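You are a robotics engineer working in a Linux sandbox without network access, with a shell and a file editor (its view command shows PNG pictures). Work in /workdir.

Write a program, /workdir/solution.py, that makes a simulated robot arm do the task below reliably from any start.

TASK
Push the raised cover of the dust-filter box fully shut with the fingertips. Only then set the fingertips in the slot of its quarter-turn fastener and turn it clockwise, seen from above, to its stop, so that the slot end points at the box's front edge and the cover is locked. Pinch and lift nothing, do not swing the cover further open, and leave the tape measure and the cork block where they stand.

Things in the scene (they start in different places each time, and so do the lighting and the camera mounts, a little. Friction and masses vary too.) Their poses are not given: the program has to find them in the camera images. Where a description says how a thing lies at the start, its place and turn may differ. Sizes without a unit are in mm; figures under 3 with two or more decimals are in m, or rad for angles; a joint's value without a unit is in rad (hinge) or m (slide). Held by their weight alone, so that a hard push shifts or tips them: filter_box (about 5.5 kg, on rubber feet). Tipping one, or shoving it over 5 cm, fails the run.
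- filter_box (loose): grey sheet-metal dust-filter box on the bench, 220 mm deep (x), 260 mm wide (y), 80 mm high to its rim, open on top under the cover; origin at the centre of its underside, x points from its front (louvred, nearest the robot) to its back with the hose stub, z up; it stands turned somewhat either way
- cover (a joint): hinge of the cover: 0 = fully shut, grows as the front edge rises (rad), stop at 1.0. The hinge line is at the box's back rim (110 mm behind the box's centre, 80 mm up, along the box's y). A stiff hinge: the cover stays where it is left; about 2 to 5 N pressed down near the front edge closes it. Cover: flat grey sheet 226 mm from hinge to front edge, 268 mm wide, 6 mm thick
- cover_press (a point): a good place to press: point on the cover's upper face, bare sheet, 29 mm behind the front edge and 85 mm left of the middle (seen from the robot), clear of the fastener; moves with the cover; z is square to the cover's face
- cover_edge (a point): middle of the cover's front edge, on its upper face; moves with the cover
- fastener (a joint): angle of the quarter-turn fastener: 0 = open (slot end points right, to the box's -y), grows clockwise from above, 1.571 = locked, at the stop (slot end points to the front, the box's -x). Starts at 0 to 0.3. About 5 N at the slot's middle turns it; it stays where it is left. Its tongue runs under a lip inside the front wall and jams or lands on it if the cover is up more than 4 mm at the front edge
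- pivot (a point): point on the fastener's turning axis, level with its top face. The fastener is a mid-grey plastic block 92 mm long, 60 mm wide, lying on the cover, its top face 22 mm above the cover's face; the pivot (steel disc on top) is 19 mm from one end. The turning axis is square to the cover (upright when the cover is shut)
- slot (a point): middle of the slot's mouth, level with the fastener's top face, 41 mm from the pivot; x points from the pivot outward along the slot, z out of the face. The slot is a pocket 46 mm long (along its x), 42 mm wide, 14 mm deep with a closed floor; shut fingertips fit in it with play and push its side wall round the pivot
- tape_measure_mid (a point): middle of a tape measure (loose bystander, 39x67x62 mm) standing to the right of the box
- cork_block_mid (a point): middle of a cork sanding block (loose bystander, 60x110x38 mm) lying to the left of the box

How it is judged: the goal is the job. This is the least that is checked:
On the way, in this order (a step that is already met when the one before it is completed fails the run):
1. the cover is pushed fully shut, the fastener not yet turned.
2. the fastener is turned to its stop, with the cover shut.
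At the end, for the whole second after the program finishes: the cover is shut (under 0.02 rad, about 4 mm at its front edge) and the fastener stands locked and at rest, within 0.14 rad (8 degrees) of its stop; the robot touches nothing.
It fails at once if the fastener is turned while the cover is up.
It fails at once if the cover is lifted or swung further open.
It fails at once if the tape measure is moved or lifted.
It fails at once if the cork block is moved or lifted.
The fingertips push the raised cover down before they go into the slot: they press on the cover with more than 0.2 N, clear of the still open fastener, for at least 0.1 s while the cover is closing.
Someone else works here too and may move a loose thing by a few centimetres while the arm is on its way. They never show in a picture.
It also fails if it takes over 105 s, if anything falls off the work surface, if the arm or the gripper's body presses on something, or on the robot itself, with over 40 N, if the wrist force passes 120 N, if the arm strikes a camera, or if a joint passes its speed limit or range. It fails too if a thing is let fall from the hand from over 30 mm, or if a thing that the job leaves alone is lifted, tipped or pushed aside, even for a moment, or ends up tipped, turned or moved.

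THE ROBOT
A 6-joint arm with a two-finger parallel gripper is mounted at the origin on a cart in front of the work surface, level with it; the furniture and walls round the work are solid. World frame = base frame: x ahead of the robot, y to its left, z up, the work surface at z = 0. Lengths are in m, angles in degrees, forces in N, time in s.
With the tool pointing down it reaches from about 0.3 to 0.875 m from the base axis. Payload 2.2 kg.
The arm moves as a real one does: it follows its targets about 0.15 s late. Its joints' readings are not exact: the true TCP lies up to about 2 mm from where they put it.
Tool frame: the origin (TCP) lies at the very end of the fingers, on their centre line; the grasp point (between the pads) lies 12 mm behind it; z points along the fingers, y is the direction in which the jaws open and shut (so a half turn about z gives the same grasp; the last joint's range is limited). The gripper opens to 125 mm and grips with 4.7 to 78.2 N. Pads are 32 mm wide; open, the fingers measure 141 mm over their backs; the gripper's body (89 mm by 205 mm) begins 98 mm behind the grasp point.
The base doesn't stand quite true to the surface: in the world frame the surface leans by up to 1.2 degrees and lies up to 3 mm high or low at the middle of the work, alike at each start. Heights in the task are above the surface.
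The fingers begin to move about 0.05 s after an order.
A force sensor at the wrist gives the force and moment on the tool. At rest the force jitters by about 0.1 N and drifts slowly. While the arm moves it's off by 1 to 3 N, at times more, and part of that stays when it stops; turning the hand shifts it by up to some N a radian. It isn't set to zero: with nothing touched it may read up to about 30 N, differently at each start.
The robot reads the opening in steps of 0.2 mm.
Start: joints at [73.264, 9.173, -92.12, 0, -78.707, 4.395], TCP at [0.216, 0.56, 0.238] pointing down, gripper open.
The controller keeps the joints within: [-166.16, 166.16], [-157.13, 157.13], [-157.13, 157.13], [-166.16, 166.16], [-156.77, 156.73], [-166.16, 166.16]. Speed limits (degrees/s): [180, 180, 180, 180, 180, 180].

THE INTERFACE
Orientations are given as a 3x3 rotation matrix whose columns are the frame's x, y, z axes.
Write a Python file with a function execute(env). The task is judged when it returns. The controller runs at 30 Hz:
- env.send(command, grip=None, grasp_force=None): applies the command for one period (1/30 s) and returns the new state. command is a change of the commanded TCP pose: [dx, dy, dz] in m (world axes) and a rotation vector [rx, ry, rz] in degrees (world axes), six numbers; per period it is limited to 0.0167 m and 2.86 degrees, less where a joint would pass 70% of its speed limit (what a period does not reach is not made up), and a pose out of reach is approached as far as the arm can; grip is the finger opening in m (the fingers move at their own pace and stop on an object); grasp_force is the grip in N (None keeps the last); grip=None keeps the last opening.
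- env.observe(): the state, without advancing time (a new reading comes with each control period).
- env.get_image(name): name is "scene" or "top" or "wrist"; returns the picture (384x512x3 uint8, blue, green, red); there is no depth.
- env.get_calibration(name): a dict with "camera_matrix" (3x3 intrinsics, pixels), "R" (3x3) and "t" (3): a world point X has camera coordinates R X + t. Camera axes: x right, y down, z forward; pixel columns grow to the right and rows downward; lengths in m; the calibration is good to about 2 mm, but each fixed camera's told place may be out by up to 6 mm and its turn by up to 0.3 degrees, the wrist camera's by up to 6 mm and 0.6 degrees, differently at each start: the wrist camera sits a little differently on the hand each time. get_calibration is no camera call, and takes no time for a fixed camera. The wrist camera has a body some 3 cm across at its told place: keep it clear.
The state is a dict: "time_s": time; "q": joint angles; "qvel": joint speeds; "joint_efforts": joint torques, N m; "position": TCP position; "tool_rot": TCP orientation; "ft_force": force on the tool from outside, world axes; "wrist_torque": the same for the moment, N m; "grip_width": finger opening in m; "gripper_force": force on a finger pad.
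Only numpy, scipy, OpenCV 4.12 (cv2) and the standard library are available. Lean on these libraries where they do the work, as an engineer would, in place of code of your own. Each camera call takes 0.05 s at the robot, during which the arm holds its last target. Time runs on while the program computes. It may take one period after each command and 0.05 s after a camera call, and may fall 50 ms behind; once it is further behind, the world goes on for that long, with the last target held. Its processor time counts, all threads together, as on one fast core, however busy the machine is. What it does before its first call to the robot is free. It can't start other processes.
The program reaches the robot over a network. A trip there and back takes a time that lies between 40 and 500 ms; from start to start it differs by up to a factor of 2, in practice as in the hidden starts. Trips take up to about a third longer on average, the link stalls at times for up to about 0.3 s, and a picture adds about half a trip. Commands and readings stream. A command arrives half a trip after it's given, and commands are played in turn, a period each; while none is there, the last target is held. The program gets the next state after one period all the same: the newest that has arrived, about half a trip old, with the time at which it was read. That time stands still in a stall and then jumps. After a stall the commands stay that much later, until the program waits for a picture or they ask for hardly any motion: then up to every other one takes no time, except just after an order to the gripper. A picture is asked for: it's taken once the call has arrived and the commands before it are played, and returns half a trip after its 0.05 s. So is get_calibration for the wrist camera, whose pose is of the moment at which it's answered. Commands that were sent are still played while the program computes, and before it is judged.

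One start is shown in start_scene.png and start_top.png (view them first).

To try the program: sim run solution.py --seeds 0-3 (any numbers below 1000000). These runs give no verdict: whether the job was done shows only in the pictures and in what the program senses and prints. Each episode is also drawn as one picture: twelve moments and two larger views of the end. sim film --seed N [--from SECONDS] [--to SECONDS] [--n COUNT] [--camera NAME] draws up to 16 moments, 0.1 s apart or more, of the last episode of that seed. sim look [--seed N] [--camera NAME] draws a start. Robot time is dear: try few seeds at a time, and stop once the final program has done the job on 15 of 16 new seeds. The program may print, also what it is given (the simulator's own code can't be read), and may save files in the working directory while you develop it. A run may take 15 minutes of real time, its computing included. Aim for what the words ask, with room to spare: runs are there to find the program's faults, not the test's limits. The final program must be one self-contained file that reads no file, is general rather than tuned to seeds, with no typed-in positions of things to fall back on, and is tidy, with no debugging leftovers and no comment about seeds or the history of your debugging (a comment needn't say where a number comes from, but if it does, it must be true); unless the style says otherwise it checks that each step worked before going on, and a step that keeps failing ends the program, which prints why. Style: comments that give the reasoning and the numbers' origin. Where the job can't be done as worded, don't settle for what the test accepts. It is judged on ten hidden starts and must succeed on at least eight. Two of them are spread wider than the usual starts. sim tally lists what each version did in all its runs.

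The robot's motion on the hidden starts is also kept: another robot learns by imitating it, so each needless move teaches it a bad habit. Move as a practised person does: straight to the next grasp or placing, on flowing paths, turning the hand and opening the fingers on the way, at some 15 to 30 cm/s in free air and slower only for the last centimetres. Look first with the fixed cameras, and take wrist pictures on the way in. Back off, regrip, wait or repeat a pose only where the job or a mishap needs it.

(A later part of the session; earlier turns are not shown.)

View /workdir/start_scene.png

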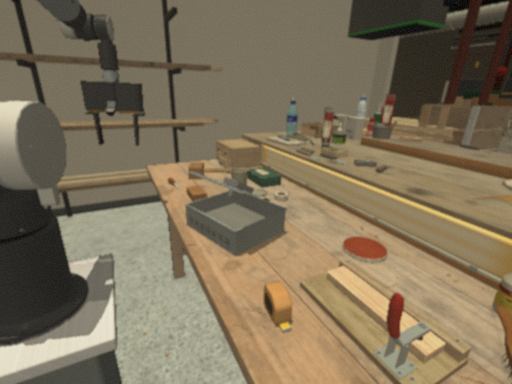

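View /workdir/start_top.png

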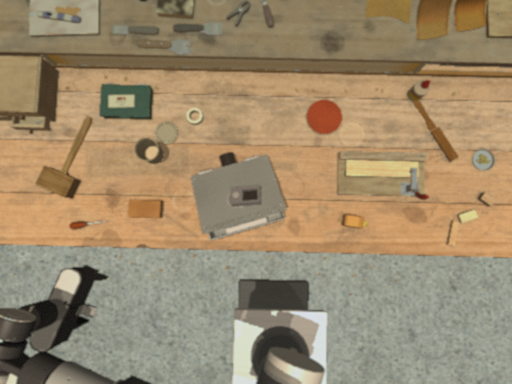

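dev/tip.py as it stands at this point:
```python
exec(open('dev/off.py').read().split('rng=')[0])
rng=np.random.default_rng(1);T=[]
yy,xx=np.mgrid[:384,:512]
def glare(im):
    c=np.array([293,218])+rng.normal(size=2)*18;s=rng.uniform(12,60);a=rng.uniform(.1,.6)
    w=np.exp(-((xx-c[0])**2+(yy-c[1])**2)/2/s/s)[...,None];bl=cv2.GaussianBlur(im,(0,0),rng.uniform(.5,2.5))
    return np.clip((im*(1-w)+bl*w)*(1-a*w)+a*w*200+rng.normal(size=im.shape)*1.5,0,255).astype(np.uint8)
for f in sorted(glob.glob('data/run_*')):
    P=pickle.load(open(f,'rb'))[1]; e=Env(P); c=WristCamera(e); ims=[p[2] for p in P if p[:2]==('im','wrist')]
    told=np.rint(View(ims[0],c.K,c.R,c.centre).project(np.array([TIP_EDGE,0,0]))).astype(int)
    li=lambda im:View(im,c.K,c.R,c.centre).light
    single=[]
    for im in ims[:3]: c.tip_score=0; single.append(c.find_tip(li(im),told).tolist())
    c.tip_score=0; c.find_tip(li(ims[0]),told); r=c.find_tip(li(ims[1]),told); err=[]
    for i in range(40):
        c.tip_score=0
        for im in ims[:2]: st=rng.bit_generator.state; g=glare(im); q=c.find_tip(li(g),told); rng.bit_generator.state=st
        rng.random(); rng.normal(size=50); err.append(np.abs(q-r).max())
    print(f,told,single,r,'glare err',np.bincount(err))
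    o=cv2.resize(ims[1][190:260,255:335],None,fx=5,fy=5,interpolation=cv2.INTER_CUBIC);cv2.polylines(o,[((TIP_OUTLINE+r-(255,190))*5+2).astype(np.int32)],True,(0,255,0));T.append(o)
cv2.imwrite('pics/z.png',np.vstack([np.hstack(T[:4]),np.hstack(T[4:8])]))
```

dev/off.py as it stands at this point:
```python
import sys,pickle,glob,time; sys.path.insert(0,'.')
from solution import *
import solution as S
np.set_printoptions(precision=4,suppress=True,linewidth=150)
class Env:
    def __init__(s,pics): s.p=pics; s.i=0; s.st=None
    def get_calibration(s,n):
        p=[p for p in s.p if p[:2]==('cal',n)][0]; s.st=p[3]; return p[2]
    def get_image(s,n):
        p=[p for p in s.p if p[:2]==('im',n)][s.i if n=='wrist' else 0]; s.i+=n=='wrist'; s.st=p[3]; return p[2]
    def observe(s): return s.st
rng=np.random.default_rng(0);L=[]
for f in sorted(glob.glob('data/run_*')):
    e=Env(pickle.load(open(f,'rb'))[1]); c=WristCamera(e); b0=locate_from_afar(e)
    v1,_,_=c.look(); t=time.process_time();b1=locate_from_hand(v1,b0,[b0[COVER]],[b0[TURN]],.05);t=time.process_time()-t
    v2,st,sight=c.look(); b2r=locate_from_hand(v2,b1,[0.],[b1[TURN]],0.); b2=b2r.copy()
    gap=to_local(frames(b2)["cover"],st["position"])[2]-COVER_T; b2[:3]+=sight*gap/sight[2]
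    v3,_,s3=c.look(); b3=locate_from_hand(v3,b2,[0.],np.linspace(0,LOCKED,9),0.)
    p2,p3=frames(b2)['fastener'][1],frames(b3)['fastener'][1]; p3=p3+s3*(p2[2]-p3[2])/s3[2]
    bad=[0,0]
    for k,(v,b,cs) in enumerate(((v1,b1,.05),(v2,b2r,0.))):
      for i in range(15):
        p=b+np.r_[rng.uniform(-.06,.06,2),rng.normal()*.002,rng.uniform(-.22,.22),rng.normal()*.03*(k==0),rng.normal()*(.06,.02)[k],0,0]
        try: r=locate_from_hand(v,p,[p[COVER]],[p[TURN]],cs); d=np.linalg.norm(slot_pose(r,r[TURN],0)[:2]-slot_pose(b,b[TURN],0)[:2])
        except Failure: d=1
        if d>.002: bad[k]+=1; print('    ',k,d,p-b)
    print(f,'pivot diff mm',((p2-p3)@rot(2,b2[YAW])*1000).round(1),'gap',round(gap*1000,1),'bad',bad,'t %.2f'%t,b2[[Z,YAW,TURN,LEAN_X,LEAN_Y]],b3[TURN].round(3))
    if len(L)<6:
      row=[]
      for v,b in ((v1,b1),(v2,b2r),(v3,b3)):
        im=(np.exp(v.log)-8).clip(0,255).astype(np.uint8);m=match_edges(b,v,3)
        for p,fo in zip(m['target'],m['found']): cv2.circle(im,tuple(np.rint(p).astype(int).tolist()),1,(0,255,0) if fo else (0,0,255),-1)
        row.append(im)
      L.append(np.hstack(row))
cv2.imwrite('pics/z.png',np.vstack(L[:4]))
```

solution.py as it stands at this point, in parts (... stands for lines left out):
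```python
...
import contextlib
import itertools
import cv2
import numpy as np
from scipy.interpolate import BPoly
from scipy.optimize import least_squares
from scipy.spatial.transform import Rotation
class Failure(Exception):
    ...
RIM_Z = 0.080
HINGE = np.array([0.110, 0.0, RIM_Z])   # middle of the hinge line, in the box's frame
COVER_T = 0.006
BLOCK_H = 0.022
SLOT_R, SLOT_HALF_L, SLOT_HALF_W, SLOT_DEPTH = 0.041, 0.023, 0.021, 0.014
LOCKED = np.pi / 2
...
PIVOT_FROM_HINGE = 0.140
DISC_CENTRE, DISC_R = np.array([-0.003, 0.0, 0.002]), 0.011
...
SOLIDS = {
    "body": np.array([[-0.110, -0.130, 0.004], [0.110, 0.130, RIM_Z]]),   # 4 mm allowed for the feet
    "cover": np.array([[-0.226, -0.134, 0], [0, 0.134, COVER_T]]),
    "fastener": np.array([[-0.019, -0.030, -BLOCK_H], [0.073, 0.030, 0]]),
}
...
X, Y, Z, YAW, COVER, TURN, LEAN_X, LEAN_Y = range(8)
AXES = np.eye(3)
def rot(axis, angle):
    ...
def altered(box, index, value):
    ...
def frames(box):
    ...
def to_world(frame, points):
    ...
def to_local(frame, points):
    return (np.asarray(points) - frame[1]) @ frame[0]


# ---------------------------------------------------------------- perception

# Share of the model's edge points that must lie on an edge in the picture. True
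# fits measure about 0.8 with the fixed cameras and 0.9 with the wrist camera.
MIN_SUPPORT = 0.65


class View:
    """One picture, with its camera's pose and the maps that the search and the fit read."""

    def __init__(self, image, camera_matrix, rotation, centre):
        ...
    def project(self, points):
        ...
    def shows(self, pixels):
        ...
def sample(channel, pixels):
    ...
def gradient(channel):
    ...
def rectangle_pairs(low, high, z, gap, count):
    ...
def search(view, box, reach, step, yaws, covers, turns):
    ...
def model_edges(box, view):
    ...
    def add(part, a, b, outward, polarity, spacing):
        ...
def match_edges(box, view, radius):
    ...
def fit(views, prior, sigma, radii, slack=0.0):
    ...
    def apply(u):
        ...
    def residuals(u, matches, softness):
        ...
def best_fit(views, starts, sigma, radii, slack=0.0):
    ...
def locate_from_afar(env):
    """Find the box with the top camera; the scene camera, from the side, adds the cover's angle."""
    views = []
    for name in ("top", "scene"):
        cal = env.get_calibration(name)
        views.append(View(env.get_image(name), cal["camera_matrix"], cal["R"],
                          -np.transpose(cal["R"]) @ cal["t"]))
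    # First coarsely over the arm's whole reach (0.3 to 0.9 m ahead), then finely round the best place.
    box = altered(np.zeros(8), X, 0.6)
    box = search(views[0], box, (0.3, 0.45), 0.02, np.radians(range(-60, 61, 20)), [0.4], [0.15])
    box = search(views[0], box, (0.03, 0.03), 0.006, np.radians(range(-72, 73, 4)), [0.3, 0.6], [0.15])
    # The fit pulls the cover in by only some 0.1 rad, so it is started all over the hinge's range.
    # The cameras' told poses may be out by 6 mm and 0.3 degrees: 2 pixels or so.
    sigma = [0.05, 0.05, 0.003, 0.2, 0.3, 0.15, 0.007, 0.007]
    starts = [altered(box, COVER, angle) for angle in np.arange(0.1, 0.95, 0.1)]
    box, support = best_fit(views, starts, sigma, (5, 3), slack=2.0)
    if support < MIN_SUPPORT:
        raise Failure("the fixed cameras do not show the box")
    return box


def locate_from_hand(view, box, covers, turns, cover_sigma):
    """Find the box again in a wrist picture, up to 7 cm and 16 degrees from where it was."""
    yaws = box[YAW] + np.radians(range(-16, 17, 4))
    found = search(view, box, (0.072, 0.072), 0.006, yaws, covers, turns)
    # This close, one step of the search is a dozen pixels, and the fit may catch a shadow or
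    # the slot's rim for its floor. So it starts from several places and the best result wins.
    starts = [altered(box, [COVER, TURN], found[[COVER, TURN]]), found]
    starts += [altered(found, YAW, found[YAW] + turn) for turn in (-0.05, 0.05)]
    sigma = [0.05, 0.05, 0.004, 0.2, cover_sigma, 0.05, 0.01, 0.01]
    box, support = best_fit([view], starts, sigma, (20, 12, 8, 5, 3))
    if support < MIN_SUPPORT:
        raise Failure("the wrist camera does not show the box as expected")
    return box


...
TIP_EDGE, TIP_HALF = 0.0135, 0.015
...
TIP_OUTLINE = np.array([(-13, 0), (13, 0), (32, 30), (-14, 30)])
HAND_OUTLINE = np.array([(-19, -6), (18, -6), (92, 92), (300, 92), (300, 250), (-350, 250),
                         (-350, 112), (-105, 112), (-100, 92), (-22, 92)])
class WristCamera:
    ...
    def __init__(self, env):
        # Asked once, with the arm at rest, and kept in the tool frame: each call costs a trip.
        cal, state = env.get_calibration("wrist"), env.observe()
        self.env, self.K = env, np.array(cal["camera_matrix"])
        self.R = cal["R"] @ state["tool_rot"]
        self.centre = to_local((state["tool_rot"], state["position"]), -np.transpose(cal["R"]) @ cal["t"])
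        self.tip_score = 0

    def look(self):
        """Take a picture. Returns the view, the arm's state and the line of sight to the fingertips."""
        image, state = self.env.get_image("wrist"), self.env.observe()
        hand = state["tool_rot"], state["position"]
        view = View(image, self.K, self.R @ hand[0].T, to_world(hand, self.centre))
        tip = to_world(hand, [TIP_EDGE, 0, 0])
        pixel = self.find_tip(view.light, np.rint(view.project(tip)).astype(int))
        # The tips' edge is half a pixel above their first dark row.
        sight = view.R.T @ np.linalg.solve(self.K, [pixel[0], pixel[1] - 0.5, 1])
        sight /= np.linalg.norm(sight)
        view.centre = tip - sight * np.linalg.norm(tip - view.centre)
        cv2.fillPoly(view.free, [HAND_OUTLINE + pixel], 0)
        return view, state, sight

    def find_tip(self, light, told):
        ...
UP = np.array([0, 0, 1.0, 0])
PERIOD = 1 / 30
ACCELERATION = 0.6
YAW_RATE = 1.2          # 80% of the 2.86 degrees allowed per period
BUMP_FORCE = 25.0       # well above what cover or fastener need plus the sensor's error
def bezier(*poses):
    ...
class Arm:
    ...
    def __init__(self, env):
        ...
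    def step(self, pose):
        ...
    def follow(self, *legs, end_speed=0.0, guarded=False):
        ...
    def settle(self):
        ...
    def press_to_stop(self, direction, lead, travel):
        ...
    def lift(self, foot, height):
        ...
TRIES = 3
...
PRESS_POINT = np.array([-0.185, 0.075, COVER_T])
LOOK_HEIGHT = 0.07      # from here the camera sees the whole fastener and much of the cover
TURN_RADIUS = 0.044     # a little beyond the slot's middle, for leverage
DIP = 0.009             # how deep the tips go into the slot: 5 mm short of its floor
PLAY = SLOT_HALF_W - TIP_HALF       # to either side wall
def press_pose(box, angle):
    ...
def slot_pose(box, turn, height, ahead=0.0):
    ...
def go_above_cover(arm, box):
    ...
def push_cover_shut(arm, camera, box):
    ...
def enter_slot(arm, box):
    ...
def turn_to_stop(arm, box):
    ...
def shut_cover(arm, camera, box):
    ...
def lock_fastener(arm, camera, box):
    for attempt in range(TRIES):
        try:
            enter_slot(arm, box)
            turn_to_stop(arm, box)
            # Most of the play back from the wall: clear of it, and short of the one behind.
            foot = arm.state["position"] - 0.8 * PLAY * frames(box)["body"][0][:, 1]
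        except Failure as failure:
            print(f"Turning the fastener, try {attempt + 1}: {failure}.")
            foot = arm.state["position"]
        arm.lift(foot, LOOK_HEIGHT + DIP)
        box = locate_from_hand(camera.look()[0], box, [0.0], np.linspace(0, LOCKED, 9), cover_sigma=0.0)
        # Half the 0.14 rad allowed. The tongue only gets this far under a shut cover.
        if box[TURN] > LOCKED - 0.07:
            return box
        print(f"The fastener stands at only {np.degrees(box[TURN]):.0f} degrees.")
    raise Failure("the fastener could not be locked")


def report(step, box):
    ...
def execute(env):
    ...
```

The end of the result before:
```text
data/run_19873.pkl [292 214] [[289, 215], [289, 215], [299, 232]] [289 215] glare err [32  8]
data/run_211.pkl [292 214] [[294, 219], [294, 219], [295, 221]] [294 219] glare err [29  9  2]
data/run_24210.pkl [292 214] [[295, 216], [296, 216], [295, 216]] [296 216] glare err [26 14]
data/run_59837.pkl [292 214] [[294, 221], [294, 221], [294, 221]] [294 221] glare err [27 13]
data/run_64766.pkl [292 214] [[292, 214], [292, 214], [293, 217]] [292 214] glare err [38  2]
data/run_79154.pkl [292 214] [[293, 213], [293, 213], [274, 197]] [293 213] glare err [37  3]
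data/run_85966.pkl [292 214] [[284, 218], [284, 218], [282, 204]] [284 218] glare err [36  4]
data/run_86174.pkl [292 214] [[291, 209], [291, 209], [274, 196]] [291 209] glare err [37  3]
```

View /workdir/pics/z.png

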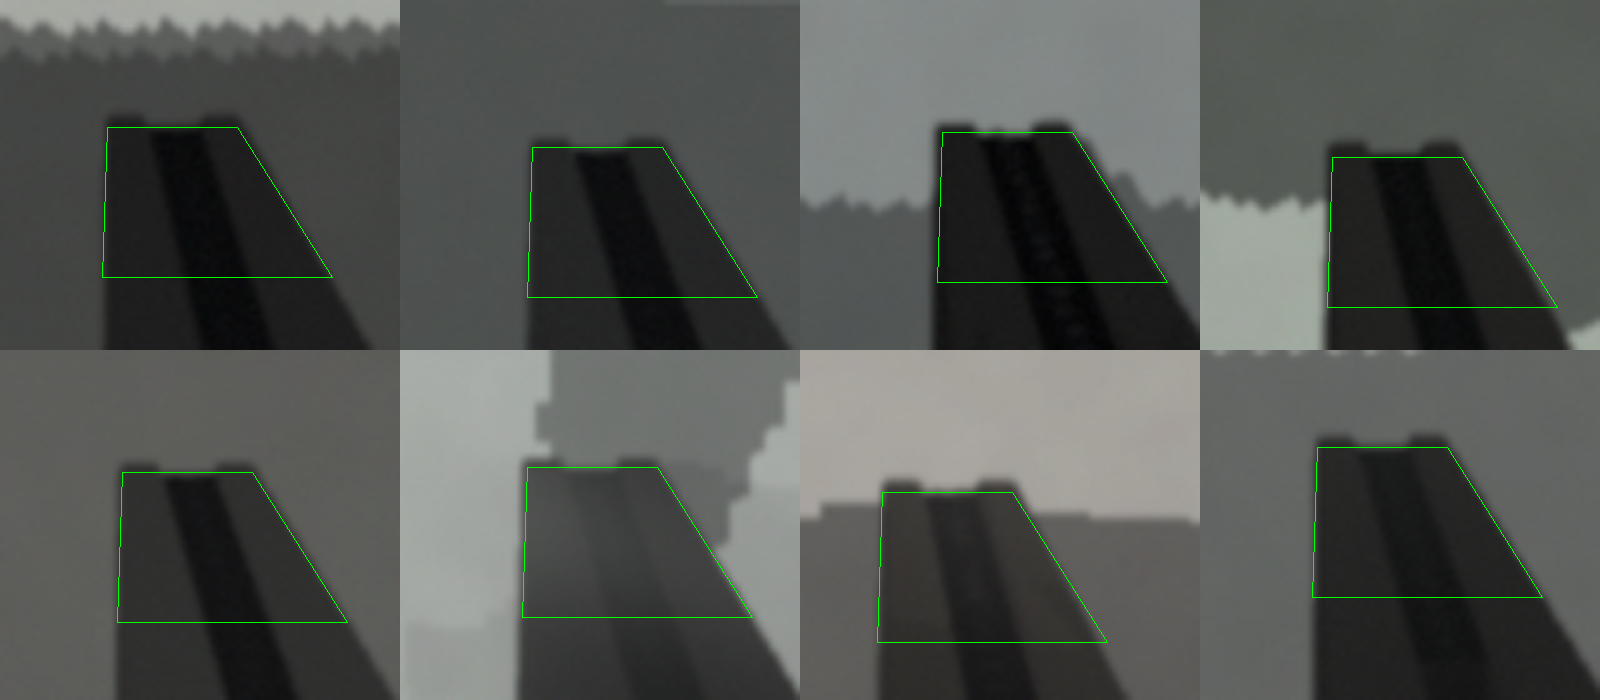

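```bash
cd /workdir; python3 - <<'E'
s=open('solution.py').read()
s=s.replace("self.tip_score = 0","self.tip_score, self.tip_pixel = 0, None")
s=s.replace('''    def look(self):
        """Take a picture. Returns the view, the arm's state and the line of sight to the fingertips."""
''','''    def look(self, find_tip=True):
        """Take a picture. Returns the view, the arm's state and the line of sight to the fingertips.

        The tips show well against the bare cover but not against the dark slot;
        there, `find_tip` is off and their earlier place in the picture is kept.
        """
''')
s=s.replace('''        pixel = self.find_tip(view.light, np.rint(view.project(tip)).astype(int))
''','''        if find_tip:
            self.tip_pixel = self.find_tip(view.light, np.rint(view.project(tip)).astype(int))
''').replace("[pixel[0], pixel[1] - 0.5, 1]","[*self.tip_pixel - (0, 0.5), 1]".replace("*self.tip_pixel - (0, 0.5)","self.tip_pixel[0], self.tip_pixel[1] - 0.5")).replace("HAND_OUTLINE + pixel","HAND_OUTLINE + self.tip_pixel")
s=s.replace('''        box = locate_from_hand(camera.look()[0], box, [0.0], np.linspace(0, LOCKED, 9), cover_sigma=0.0)
''','''        view, _, _ = camera.look(find_tip=False)
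        box = locate_from_hand(view, box, [0.0], np.linspace(0, LOCKED, 9), cover_sigma=0.0)
''')
s=s.replace('''MIN_SUPPORT = 0.65''','''# The first need only be good enough to bring the wrist camera over the box.
MIN_SUPPORT_AFAR, MIN_SUPPORT_NEAR = 0.5, 0.65''').replace('''< MIN_SUPPORT:
        raise Failure("the fixed''','''< MIN_SUPPORT_AFAR:
        raise Failure("the fixed''').replace("< MIN_SUPPORT:","< MIN_SUPPORT_NEAR:")
open('solution.py','w').write(s)
E
cat > dev/gl.py <<'E'
exec(open('dev/off.py').read().split('rng=')[0])
rng=np.random.default_rng(1);yy,xx=np.mgrid[:384,:512]
def glare(im,c,s,a,b):
    w=np.exp(-((xx-c[0])**2+(yy-c[1])**2)/2/s/s)[...,None];bl=cv2.GaussianBlur(im,(0,0),b)
    return np.clip((im*(1-w)+bl*w)*(1-a*w)+a*w*200+rng.normal(size=im.shape),0,255).astype(np.uint8)
def chain(P):
    e=Env(P); c=WristCamera(e); b0=locate_from_afar(e)
    b1=locate_from_hand(c.look()[0],b0,[b0[COVER]],[b0[TURN]],.05)
    v2,st,sight=c.look(); b2=locate_from_hand(v2,b1,[0.],[b1[TURN]],0.)
    gap=to_local(frames(b2)["cover"],st["position"])[2]-COVER_T; b2[:3]+=sight*gap/sight[2]
    return b0,slot_pose(b2,b2[TURN],0)
for f in sorted(glob.glob('data/run_*')):
    if '24210' in f: continue
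    P=pickle.load(open(f,'rb'))[1]; r0,r=chain(P); out=[]
    for i in range(8):
        G={n:(np.array(c)+rng.normal(size=2)*s,rng.uniform(15,60),rng.uniform(.1,.45),rng.uniform(.5,2)) for n,c,s in (('top',(250,195),25),('scene',(240,205),25),('wrist',(400,160),60))}
        try:
            q0,q=chain([(p[0],p[1],glare(p[2],*G[p[1]]),*p[3:]) if p[0]=='im' else p for p in P]); out.append('%.0f/%.2f/%.1f'%(1000*np.hypot(*(q0-r0)[:2]),abs(q0-r0)[COVER],1000*np.linalg.norm((q-r)[:3])))
        except Failure as e: out.append(str(e)[:18])
    print(f,out)
E
OMP_NUM_THREADS=1 python3 dev/gl.py
```

```text
data/run_19873.pkl ['1/0.00/0.0', '1/0.00/0.1', '2/0.01/0.1', '2/0.01/0.1', '1/0.00/0.0', '1/0.00/0.1', '2/0.01/0.1', '3/0.00/0.2']
data/run_211.pkl ['2/0.01/0.2', '1/0.00/0.1', '1/0.00/0.0', '1/0.00/0.1', '1/0.00/0.0', '1/0.00/0.1', '1/0.00/0.0', '1/0.00/0.2']
data/run_59837.pkl ['1/0.00/0.1', '1/0.00/0.0', '1/0.00/0.0', '0/0.00/0.2', '0/0.00/0.1', '1/0.00/0.1', '0/0.00/0.2', '0/0.00/0.1']
data/run_64766.pkl ['1/0.00/0.0', '2/0.03/0.2', '3/0.02/0.3', '0/0.00/0.0', '2/0.02/0.4', '2/0.02/0.3', '1/0.00/0.1', '1/0.00/0.3']
data/run_79154.pkl ['1/0.00/0.1', '0/0.00/0.0', '0/0.00/0.1', '1/0.00/0.1', '0/0.00/0.4', '0/0.00/0.0', '0/0.00/0.1', '1/0.00/0.1']
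data/run_85966.pkl ['3/0.00/0.1', '1/0.00/0.2', '4/0.00/0.4', '1/0.00/0.2', '2/0.00/0.1', '2/0.00/0.3', '2/0.00/0.2', '3/0.00/0.4']
data/run_86174.pkl ['0/0.00/0.0', '1/0.02/0.5', '2/0.01/0.3', '1/0.01/0.0', '4/0.01/0.5', '0/0.00/0.0', '1/0.00/0.0', '1/0.00/0.1']
```

```bash
cd /workdir; sim run solution.py --seeds 106 | grep -v drawn; sim run solution.py --seeds 200-207 | grep -v -e drawn -e printed
```

```text
seed 106: ran (19.47 s, 0.91 s of it while the program computed)
  peaks (forces smoothed over 0.04 s; joint_speed as a share of its limit): {'wrist_N': 30.45, 'joint_speed': 0.42}
  printed:
    Found: box at (0.489, 0.067) m, heading 1, cover 34, fastener 2 degrees.
    Shut: box at (0.492, 0.073) m, heading 1, cover 0, fastener 2 degrees.
    Locked: box at (0.493, 0.071) m, heading 1, cover 0, fastener 90 degrees.
1 run
seed 200: ran (15.49 s, 0.93 s of it while the program computed)
  peaks (forces smoothed over 0.04 s; joint_speed as a share of its limit): {'wrist_N': 19.93, 'joint_speed': 0.42}
    Found: box at (0.503, 0.094) m, heading -11, cover 27, fastener 11 degrees.
    Shut: box at (0.505, 0.095) m, heading -10, cover 0, fastener 9 degrees.
    Locked: box at (0.506, 0.094) m, heading -10, cover 0, fastener 90 degrees.
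seed 201: ran (15.6 s, 0.97 s of it while the program computed)
  peaks (forces smoothed over 0.04 s; joint_speed as a share of its limit): {'wrist_N': 22.16, 'joint_speed': 0.42}
    Found: box at (0.513, 0.028) m, heading -15, cover 29, fastener 12 degrees.
    Shut: box at (0.513, 0.027) m, heading -15, cover 0, fastener 9 degrees.
    Locked: box at (0.513, 0.027) m, heading -16, cover 0, fastener 90 degrees.
seed 202: ran (16.9 s, 0.97 s of it while the program computed)
  peaks (forces smoothed over 0.04 s; joint_speed as a share of its limit): {'wrist_N': 19.07, 'joint_speed': 0.41}
    Found: box at (0.608, -0.013) m, heading 7, cover 23, fastener 7 degrees.
    Shut: box at (0.612, -0.014) m, heading 7, cover 0, fastener 7 degrees.
    Locked: box at (0.610, -0.013) m, heading 7, cover 0, fastener 90 degrees.
seed 203: ran (17.29 s, 0.96 s of it while the program computed)
  peaks (forces smoothed over 0.04 s; joint_speed as a share of its limit): {'wrist_N': 31.29, 'joint_speed': 0.4}
    Found: box at (0.575, -0.003) m, heading 7, cover 23, fastener 8 degrees.
    Shut: box at (0.576, -0.002) m, heading 7, cover 0, fastener 15 degrees.
    Locked: box at (0.575, -0.001) m, heading 7, cover 0, fastener 90 degrees.
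seed 204: ran (16.0 s, 0.9 s of it while the program computed)
  peaks (forces smoothed over 0.04 s; joint_speed as a share of its limit): {'wrist_N': 17.91, 'joint_speed': 0.41}
    Found: box at (0.595, 0.044) m, heading -15, cover 17, fastener 6 degrees.
    Shut: box at (0.593, 0.050) m, heading -15, cover 0, fastener 3 degrees.
    Locked: box at (0.592, 0.050) m, heading -15, cover 0, fastener 90 degrees.
seed 205: ran (18.06 s, 0.9 s of it while the program computed)
  peaks (forces smoothed over 0.04 s; joint_speed as a share of its limit): {'wrist_N': 25.44, 'joint_speed': 0.41}
    Found: box at (0.587, -0.015) m, heading -9, cover 25, fastener 2 degrees.
    Shut: box at (0.591, -0.011) m, heading -10, cover 0, fastener 2 degrees.
    Locked: box at (0.591, -0.012) m, heading -10, cover 0, fastener 90 degrees.
seed 206: ran (17.56 s, 0.96 s of it while the program computed)
  peaks (forces smoothed over 0.04 s; joint_speed as a share of its limit): {'wrist_N': 24.13, 'joint_speed': 0.41}
    Found: box at (0.518, 0.090) m, heading 2, cover 33, fastener 1 degrees.
    Shut: box at (0.524, 0.089) m, heading 2, cover 0, fastener 1 degrees.
    Locked: box at (0.524, 0.090) m, heading 2, cover 0, fastener 90 degrees.
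seed 207: ran (17.63 s, 1.02 s of it while the program computed)
  peaks (forces smoothed over 0.04 s; joint_speed as a share of its limit): {'wrist_N': 23.69, 'joint_speed': 0.41}
    Found: box at (0.567, 0.048) m, heading -21, cover 32, fastener 14 degrees.
    Shut: box at (0.577, 0.054) m, heading -21, cover 0, fastener 8 degrees.
    Locked: box at (0.577, 0.052) m, heading -21, cover 0, fastener 90 degrees.
8 run
```

```bash
cd /workdir; sim run solution.py --seeds 208-215 | grep -v -e drawn -e printed; python3 - <<'E'
import cv2,glob,numpy as np
L=[]
for s in range(200,216):
    a=cv2.imread(sorted(glob.glob('pics/film_*_%d.png'%s))[-1]); L.append(cv2.resize(a[675:,:600],(400,300)))
cv2.imwrite('pics/z.png',np.vstack([np.hstack(L[i:i+4]) for i in range(0,16,4)]))
E
sim film --seed 207 --from 5 --to 16.5 --n 16 --camera scene; sim tally
```

View /workdir/pics/z.png

```text
seed 208: ran (17.26 s, 0.93 s of it while the program computed)
  peaks (forces smoothed over 0.04 s; joint_speed as a share of its limit): {'wrist_N': 28.74, 'joint_speed': 0.41}
    Found: box at (0.543, 0.197) m, heading 1, cover 33, fastener 15 degrees.
    Shut: box at (0.542, 0.202) m, heading 1, cover 0, fastener 13 degrees.
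    Locked: box at (0.543, 0.200) m, heading 1, cover 0, fastener 90 degrees.
seed 209: ran (20.44 s, 1.27 s of it while the program computed)
  peaks (forces smoothed over 0.04 s; joint_speed as a share of its limit): {'wrist_N': 30.17, 'joint_speed': 0.41}
    Found: box at (0.568, 0.002) m, heading -25, cover 20, fastener 6 degrees.
    Shut: box at (0.576, 0.007) m, heading -24, cover 0, fastener 12 degrees.
    The fastener stands at only 75 degrees.
    Turning the fastener, try 2: the fingertips did not go into the slot.
    Locked: box at (0.574, 0.005) m, heading -24, cover 0, fastener 90 degrees.
seed 210: ran (15.71 s, 0.93 s of it while the program computed)
  peaks (forces smoothed over 0.04 s; joint_speed as a share of its limit): {'wrist_N': 21.27, 'joint_speed': 0.41}
    Found: box at (0.510, 0.189) m, heading 0, cover 17, fastener 9 degrees.
    Shut: box at (0.516, 0.193) m, heading 1, cover 0, fastener 9 degrees.
    Locked: box at (0.518, 0.192) m, heading 1, cover 0, fastener 90 degrees.
seed 211: ran (16.68 s, 0.92 s of it while the program computed)
  peaks (forces smoothed over 0.04 s; joint_speed as a share of its limit): {'wrist_N': 27.54, 'joint_speed': 0.41}
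    Found: box at (0.574, 0.012) m, heading 3, cover 23, fastener 16 degrees.
    Shut: box at (0.580, 0.014) m, heading 2, cover 0, fastener 17 degrees.
    Locked: box at (0.579, 0.014) m, heading 2, cover 0, fastener 89 degrees.
seed 212: ran (15.87 s, 0.92 s of it while the program computed)
  peaks (forces smoothed over 0.04 s; joint_speed as a share of its limit): {'wrist_N': 20.17, 'joint_speed': 0.41}
    Found: box at (0.588, 0.130) m, heading 12, cover 20, fastener 3 degrees.
    Shut: box at (0.590, 0.128) m, heading 12, cover 0, fastener 2 degrees.
    Locked: box at (0.588, 0.129) m, heading 12, cover 0, fastener 89 degrees.
seed 213: ran (15.76 s, 0.9 s of it while the program computed)
  peaks (forces smoothed over 0.04 s; joint_speed as a share of its limit): {'wrist_N': 25.91, 'joint_speed': 0.41}
    Found: box at (0.551, 0.056) m, heading 10, cover 24, fastener 10 degrees.
    Shut: box at (0.557, 0.058) m, heading 10, cover 0, fastener 14 degrees.
    Locked: box at (0.557, 0.057) m, heading 9, cover 0, fastener 90 degrees.
seed 214: ran (15.95 s, 0.96 s of it while the program computed)
  peaks (forces smoothed over 0.04 s; joint_speed as a share of its limit): {'wrist_N': 22.93, 'joint_speed': 0.41}
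    Found: box at (0.581, 0.094) m, heading 30, cover 25, fastener 13 degrees.
    Shut: box at (0.578, 0.087) m, heading 30, cover 0, fastener 14 degrees.
    Locked: box at (0.576, 0.087) m, heading 30, cover 0, fastener 88 degrees.
seed 215: ran (17.22 s, 0.96 s of it while the program computed)
  peaks (forces smoothed over 0.04 s; joint_speed as a share of its limit): {'wrist_N': 20.83, 'joint_speed': 0.41}
    Found: box at (0.512, 0.038) m, heading 7, cover 27, fastener 1 degrees.
    Shut: box at (0.512, 0.035) m, heading 7, cover 0, fastener 1 degrees.
    Locked: box at (0.512, 0.037) m, heading 8, cover 0, fastener 90 degrees.
8 run
picture: /workdir/pics/part_0_207.png
version 1, dev/cap.py: 2 runs, on seeds 0-1; peak wrist force 0 N, highest fall 0 mm, largest shift of a thing to be left alone 0 mm
version 2, dev/cap.py: 10 runs, on seeds 2-11; peak wrist force 0 N, highest fall 0 mm, largest shift of a thing to be left alone 0 mm
version 3, dev/survey.py: 1 runs, on seeds 0; peak wrist force 3 N, highest fall 0 mm, largest shift of a thing to be left alone 0 mm
version 4, dev/try.py: 1 runs, on seeds 0; peak wrist force 41 N, highest fall 0 mm, largest shift of a thing to be left alone 0 mm
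version 5, dev/try.py: 4 runs, on seeds 1-3,7; peak wrist force 27 N, highest fall 0 mm, largest shift of a thing to be left alone 0 mm
version 6, dev/tryA.py: 1 runs, on seeds 4; peak wrist force 40 N, highest fall 0 mm, largest shift of a thing to be left alone 0 mm
version 7, dev/tryB.py: 1 runs, on seeds 6; peak wrist force 23 N, highest fall 0 mm, largest shift of a thing to be left alone 0 mm
version 8, solution.py: 8 runs, on seeds 100-107; peak wrist force 60 N, highest fall 0 mm, largest shift of a thing to be left alone 0 mm
version 9, dev/try.py: 1 runs, on seeds 106; peak wrist force 60 N, highest fall 0 mm, largest shift of a thing to be left alone 0 mm
version 10, solution.py as it stands: 17 runs, on seeds 106,200-215; peak wrist force 31 N, highest fall 0 mm, largest shift of a thing to be left alone 0 mm
```

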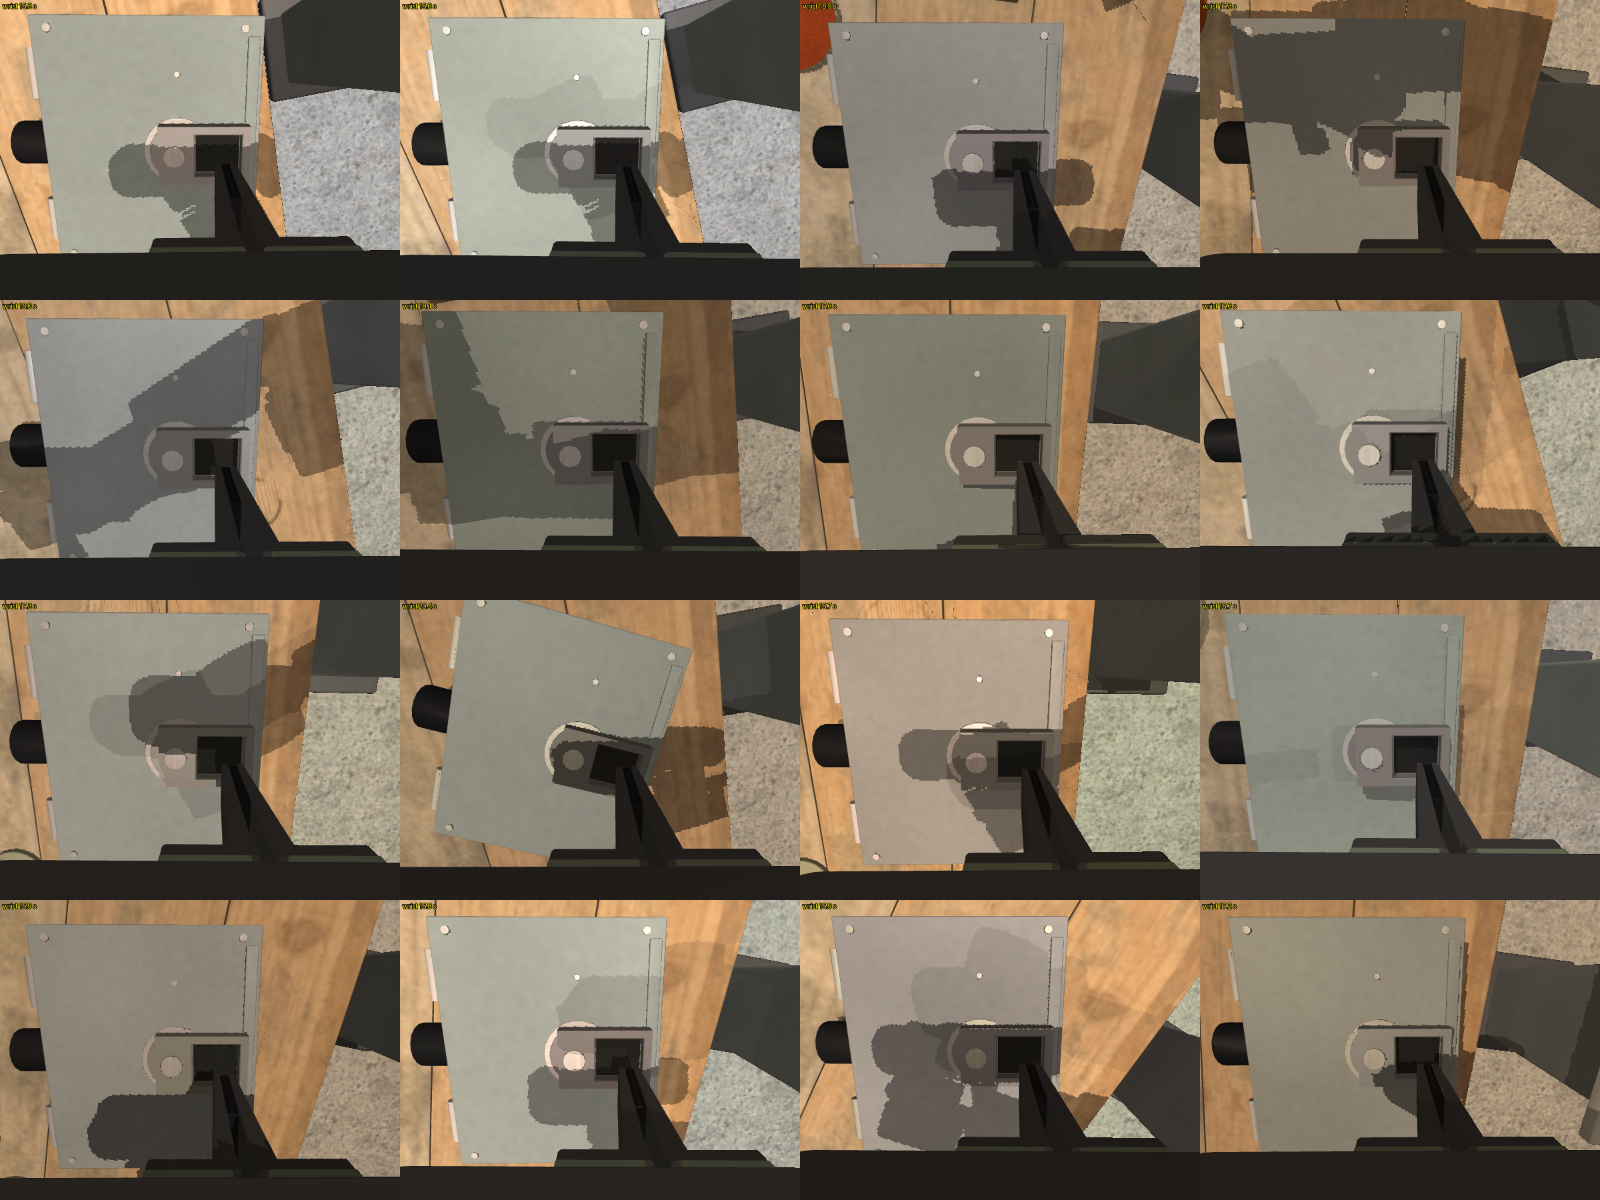

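```bash
cd /workdir; sim film --seed 209 --from 12.5 --to 20 --n 12 --camera wrist; python3 -m py_compile solution.py; grep -n -i -e seed -e debug solution.py; awk 'length>115' solution.py | wc -l
```

View /workdir/pics/part_0_207.png

```text
picture: /workdir/pics/part_1_209.png
0
```

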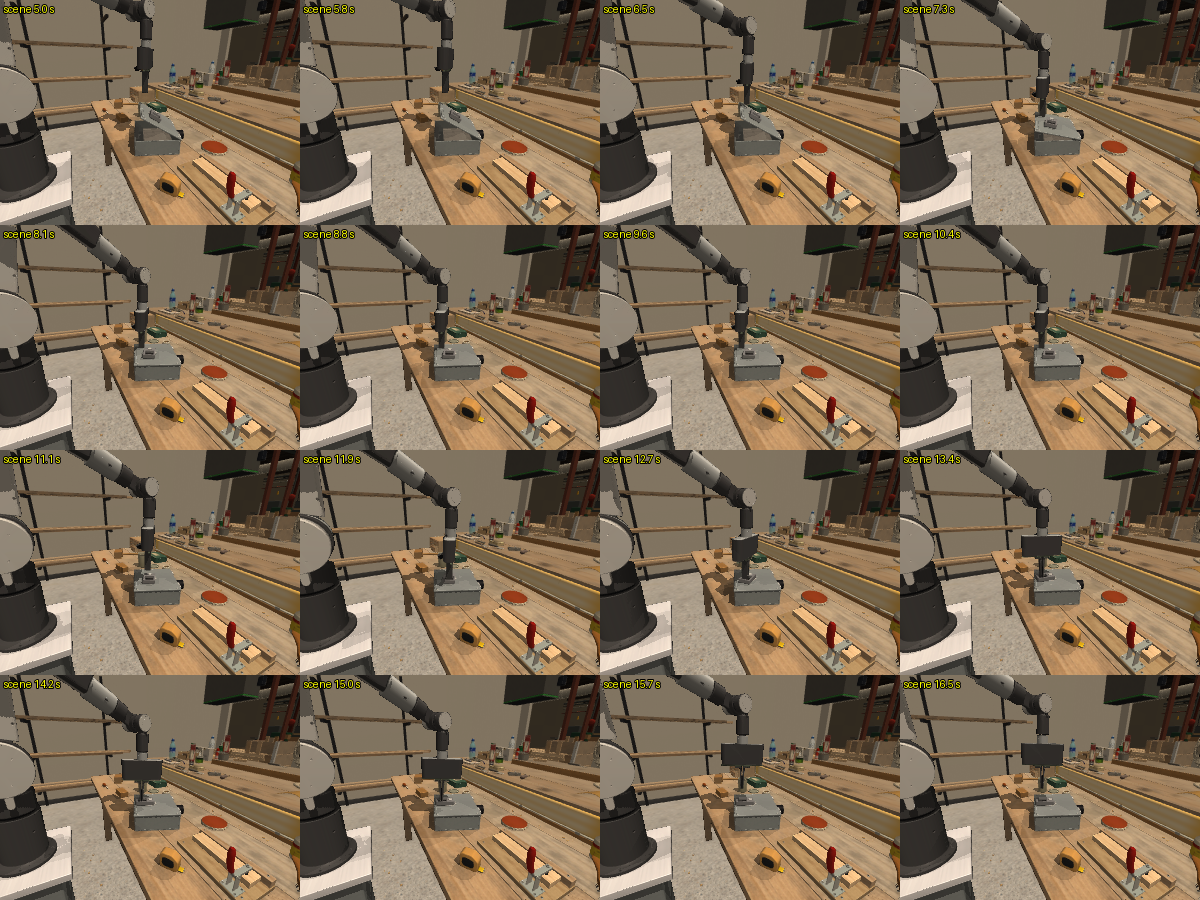

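View /workdir/pics/part_1_209.png

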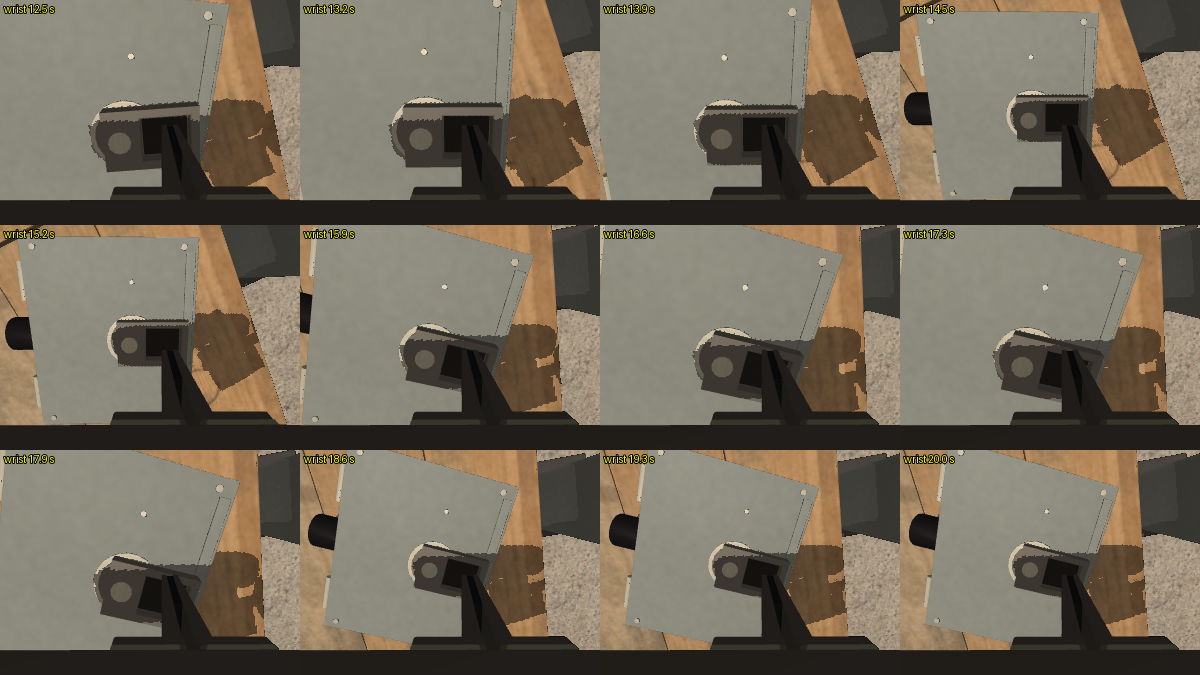

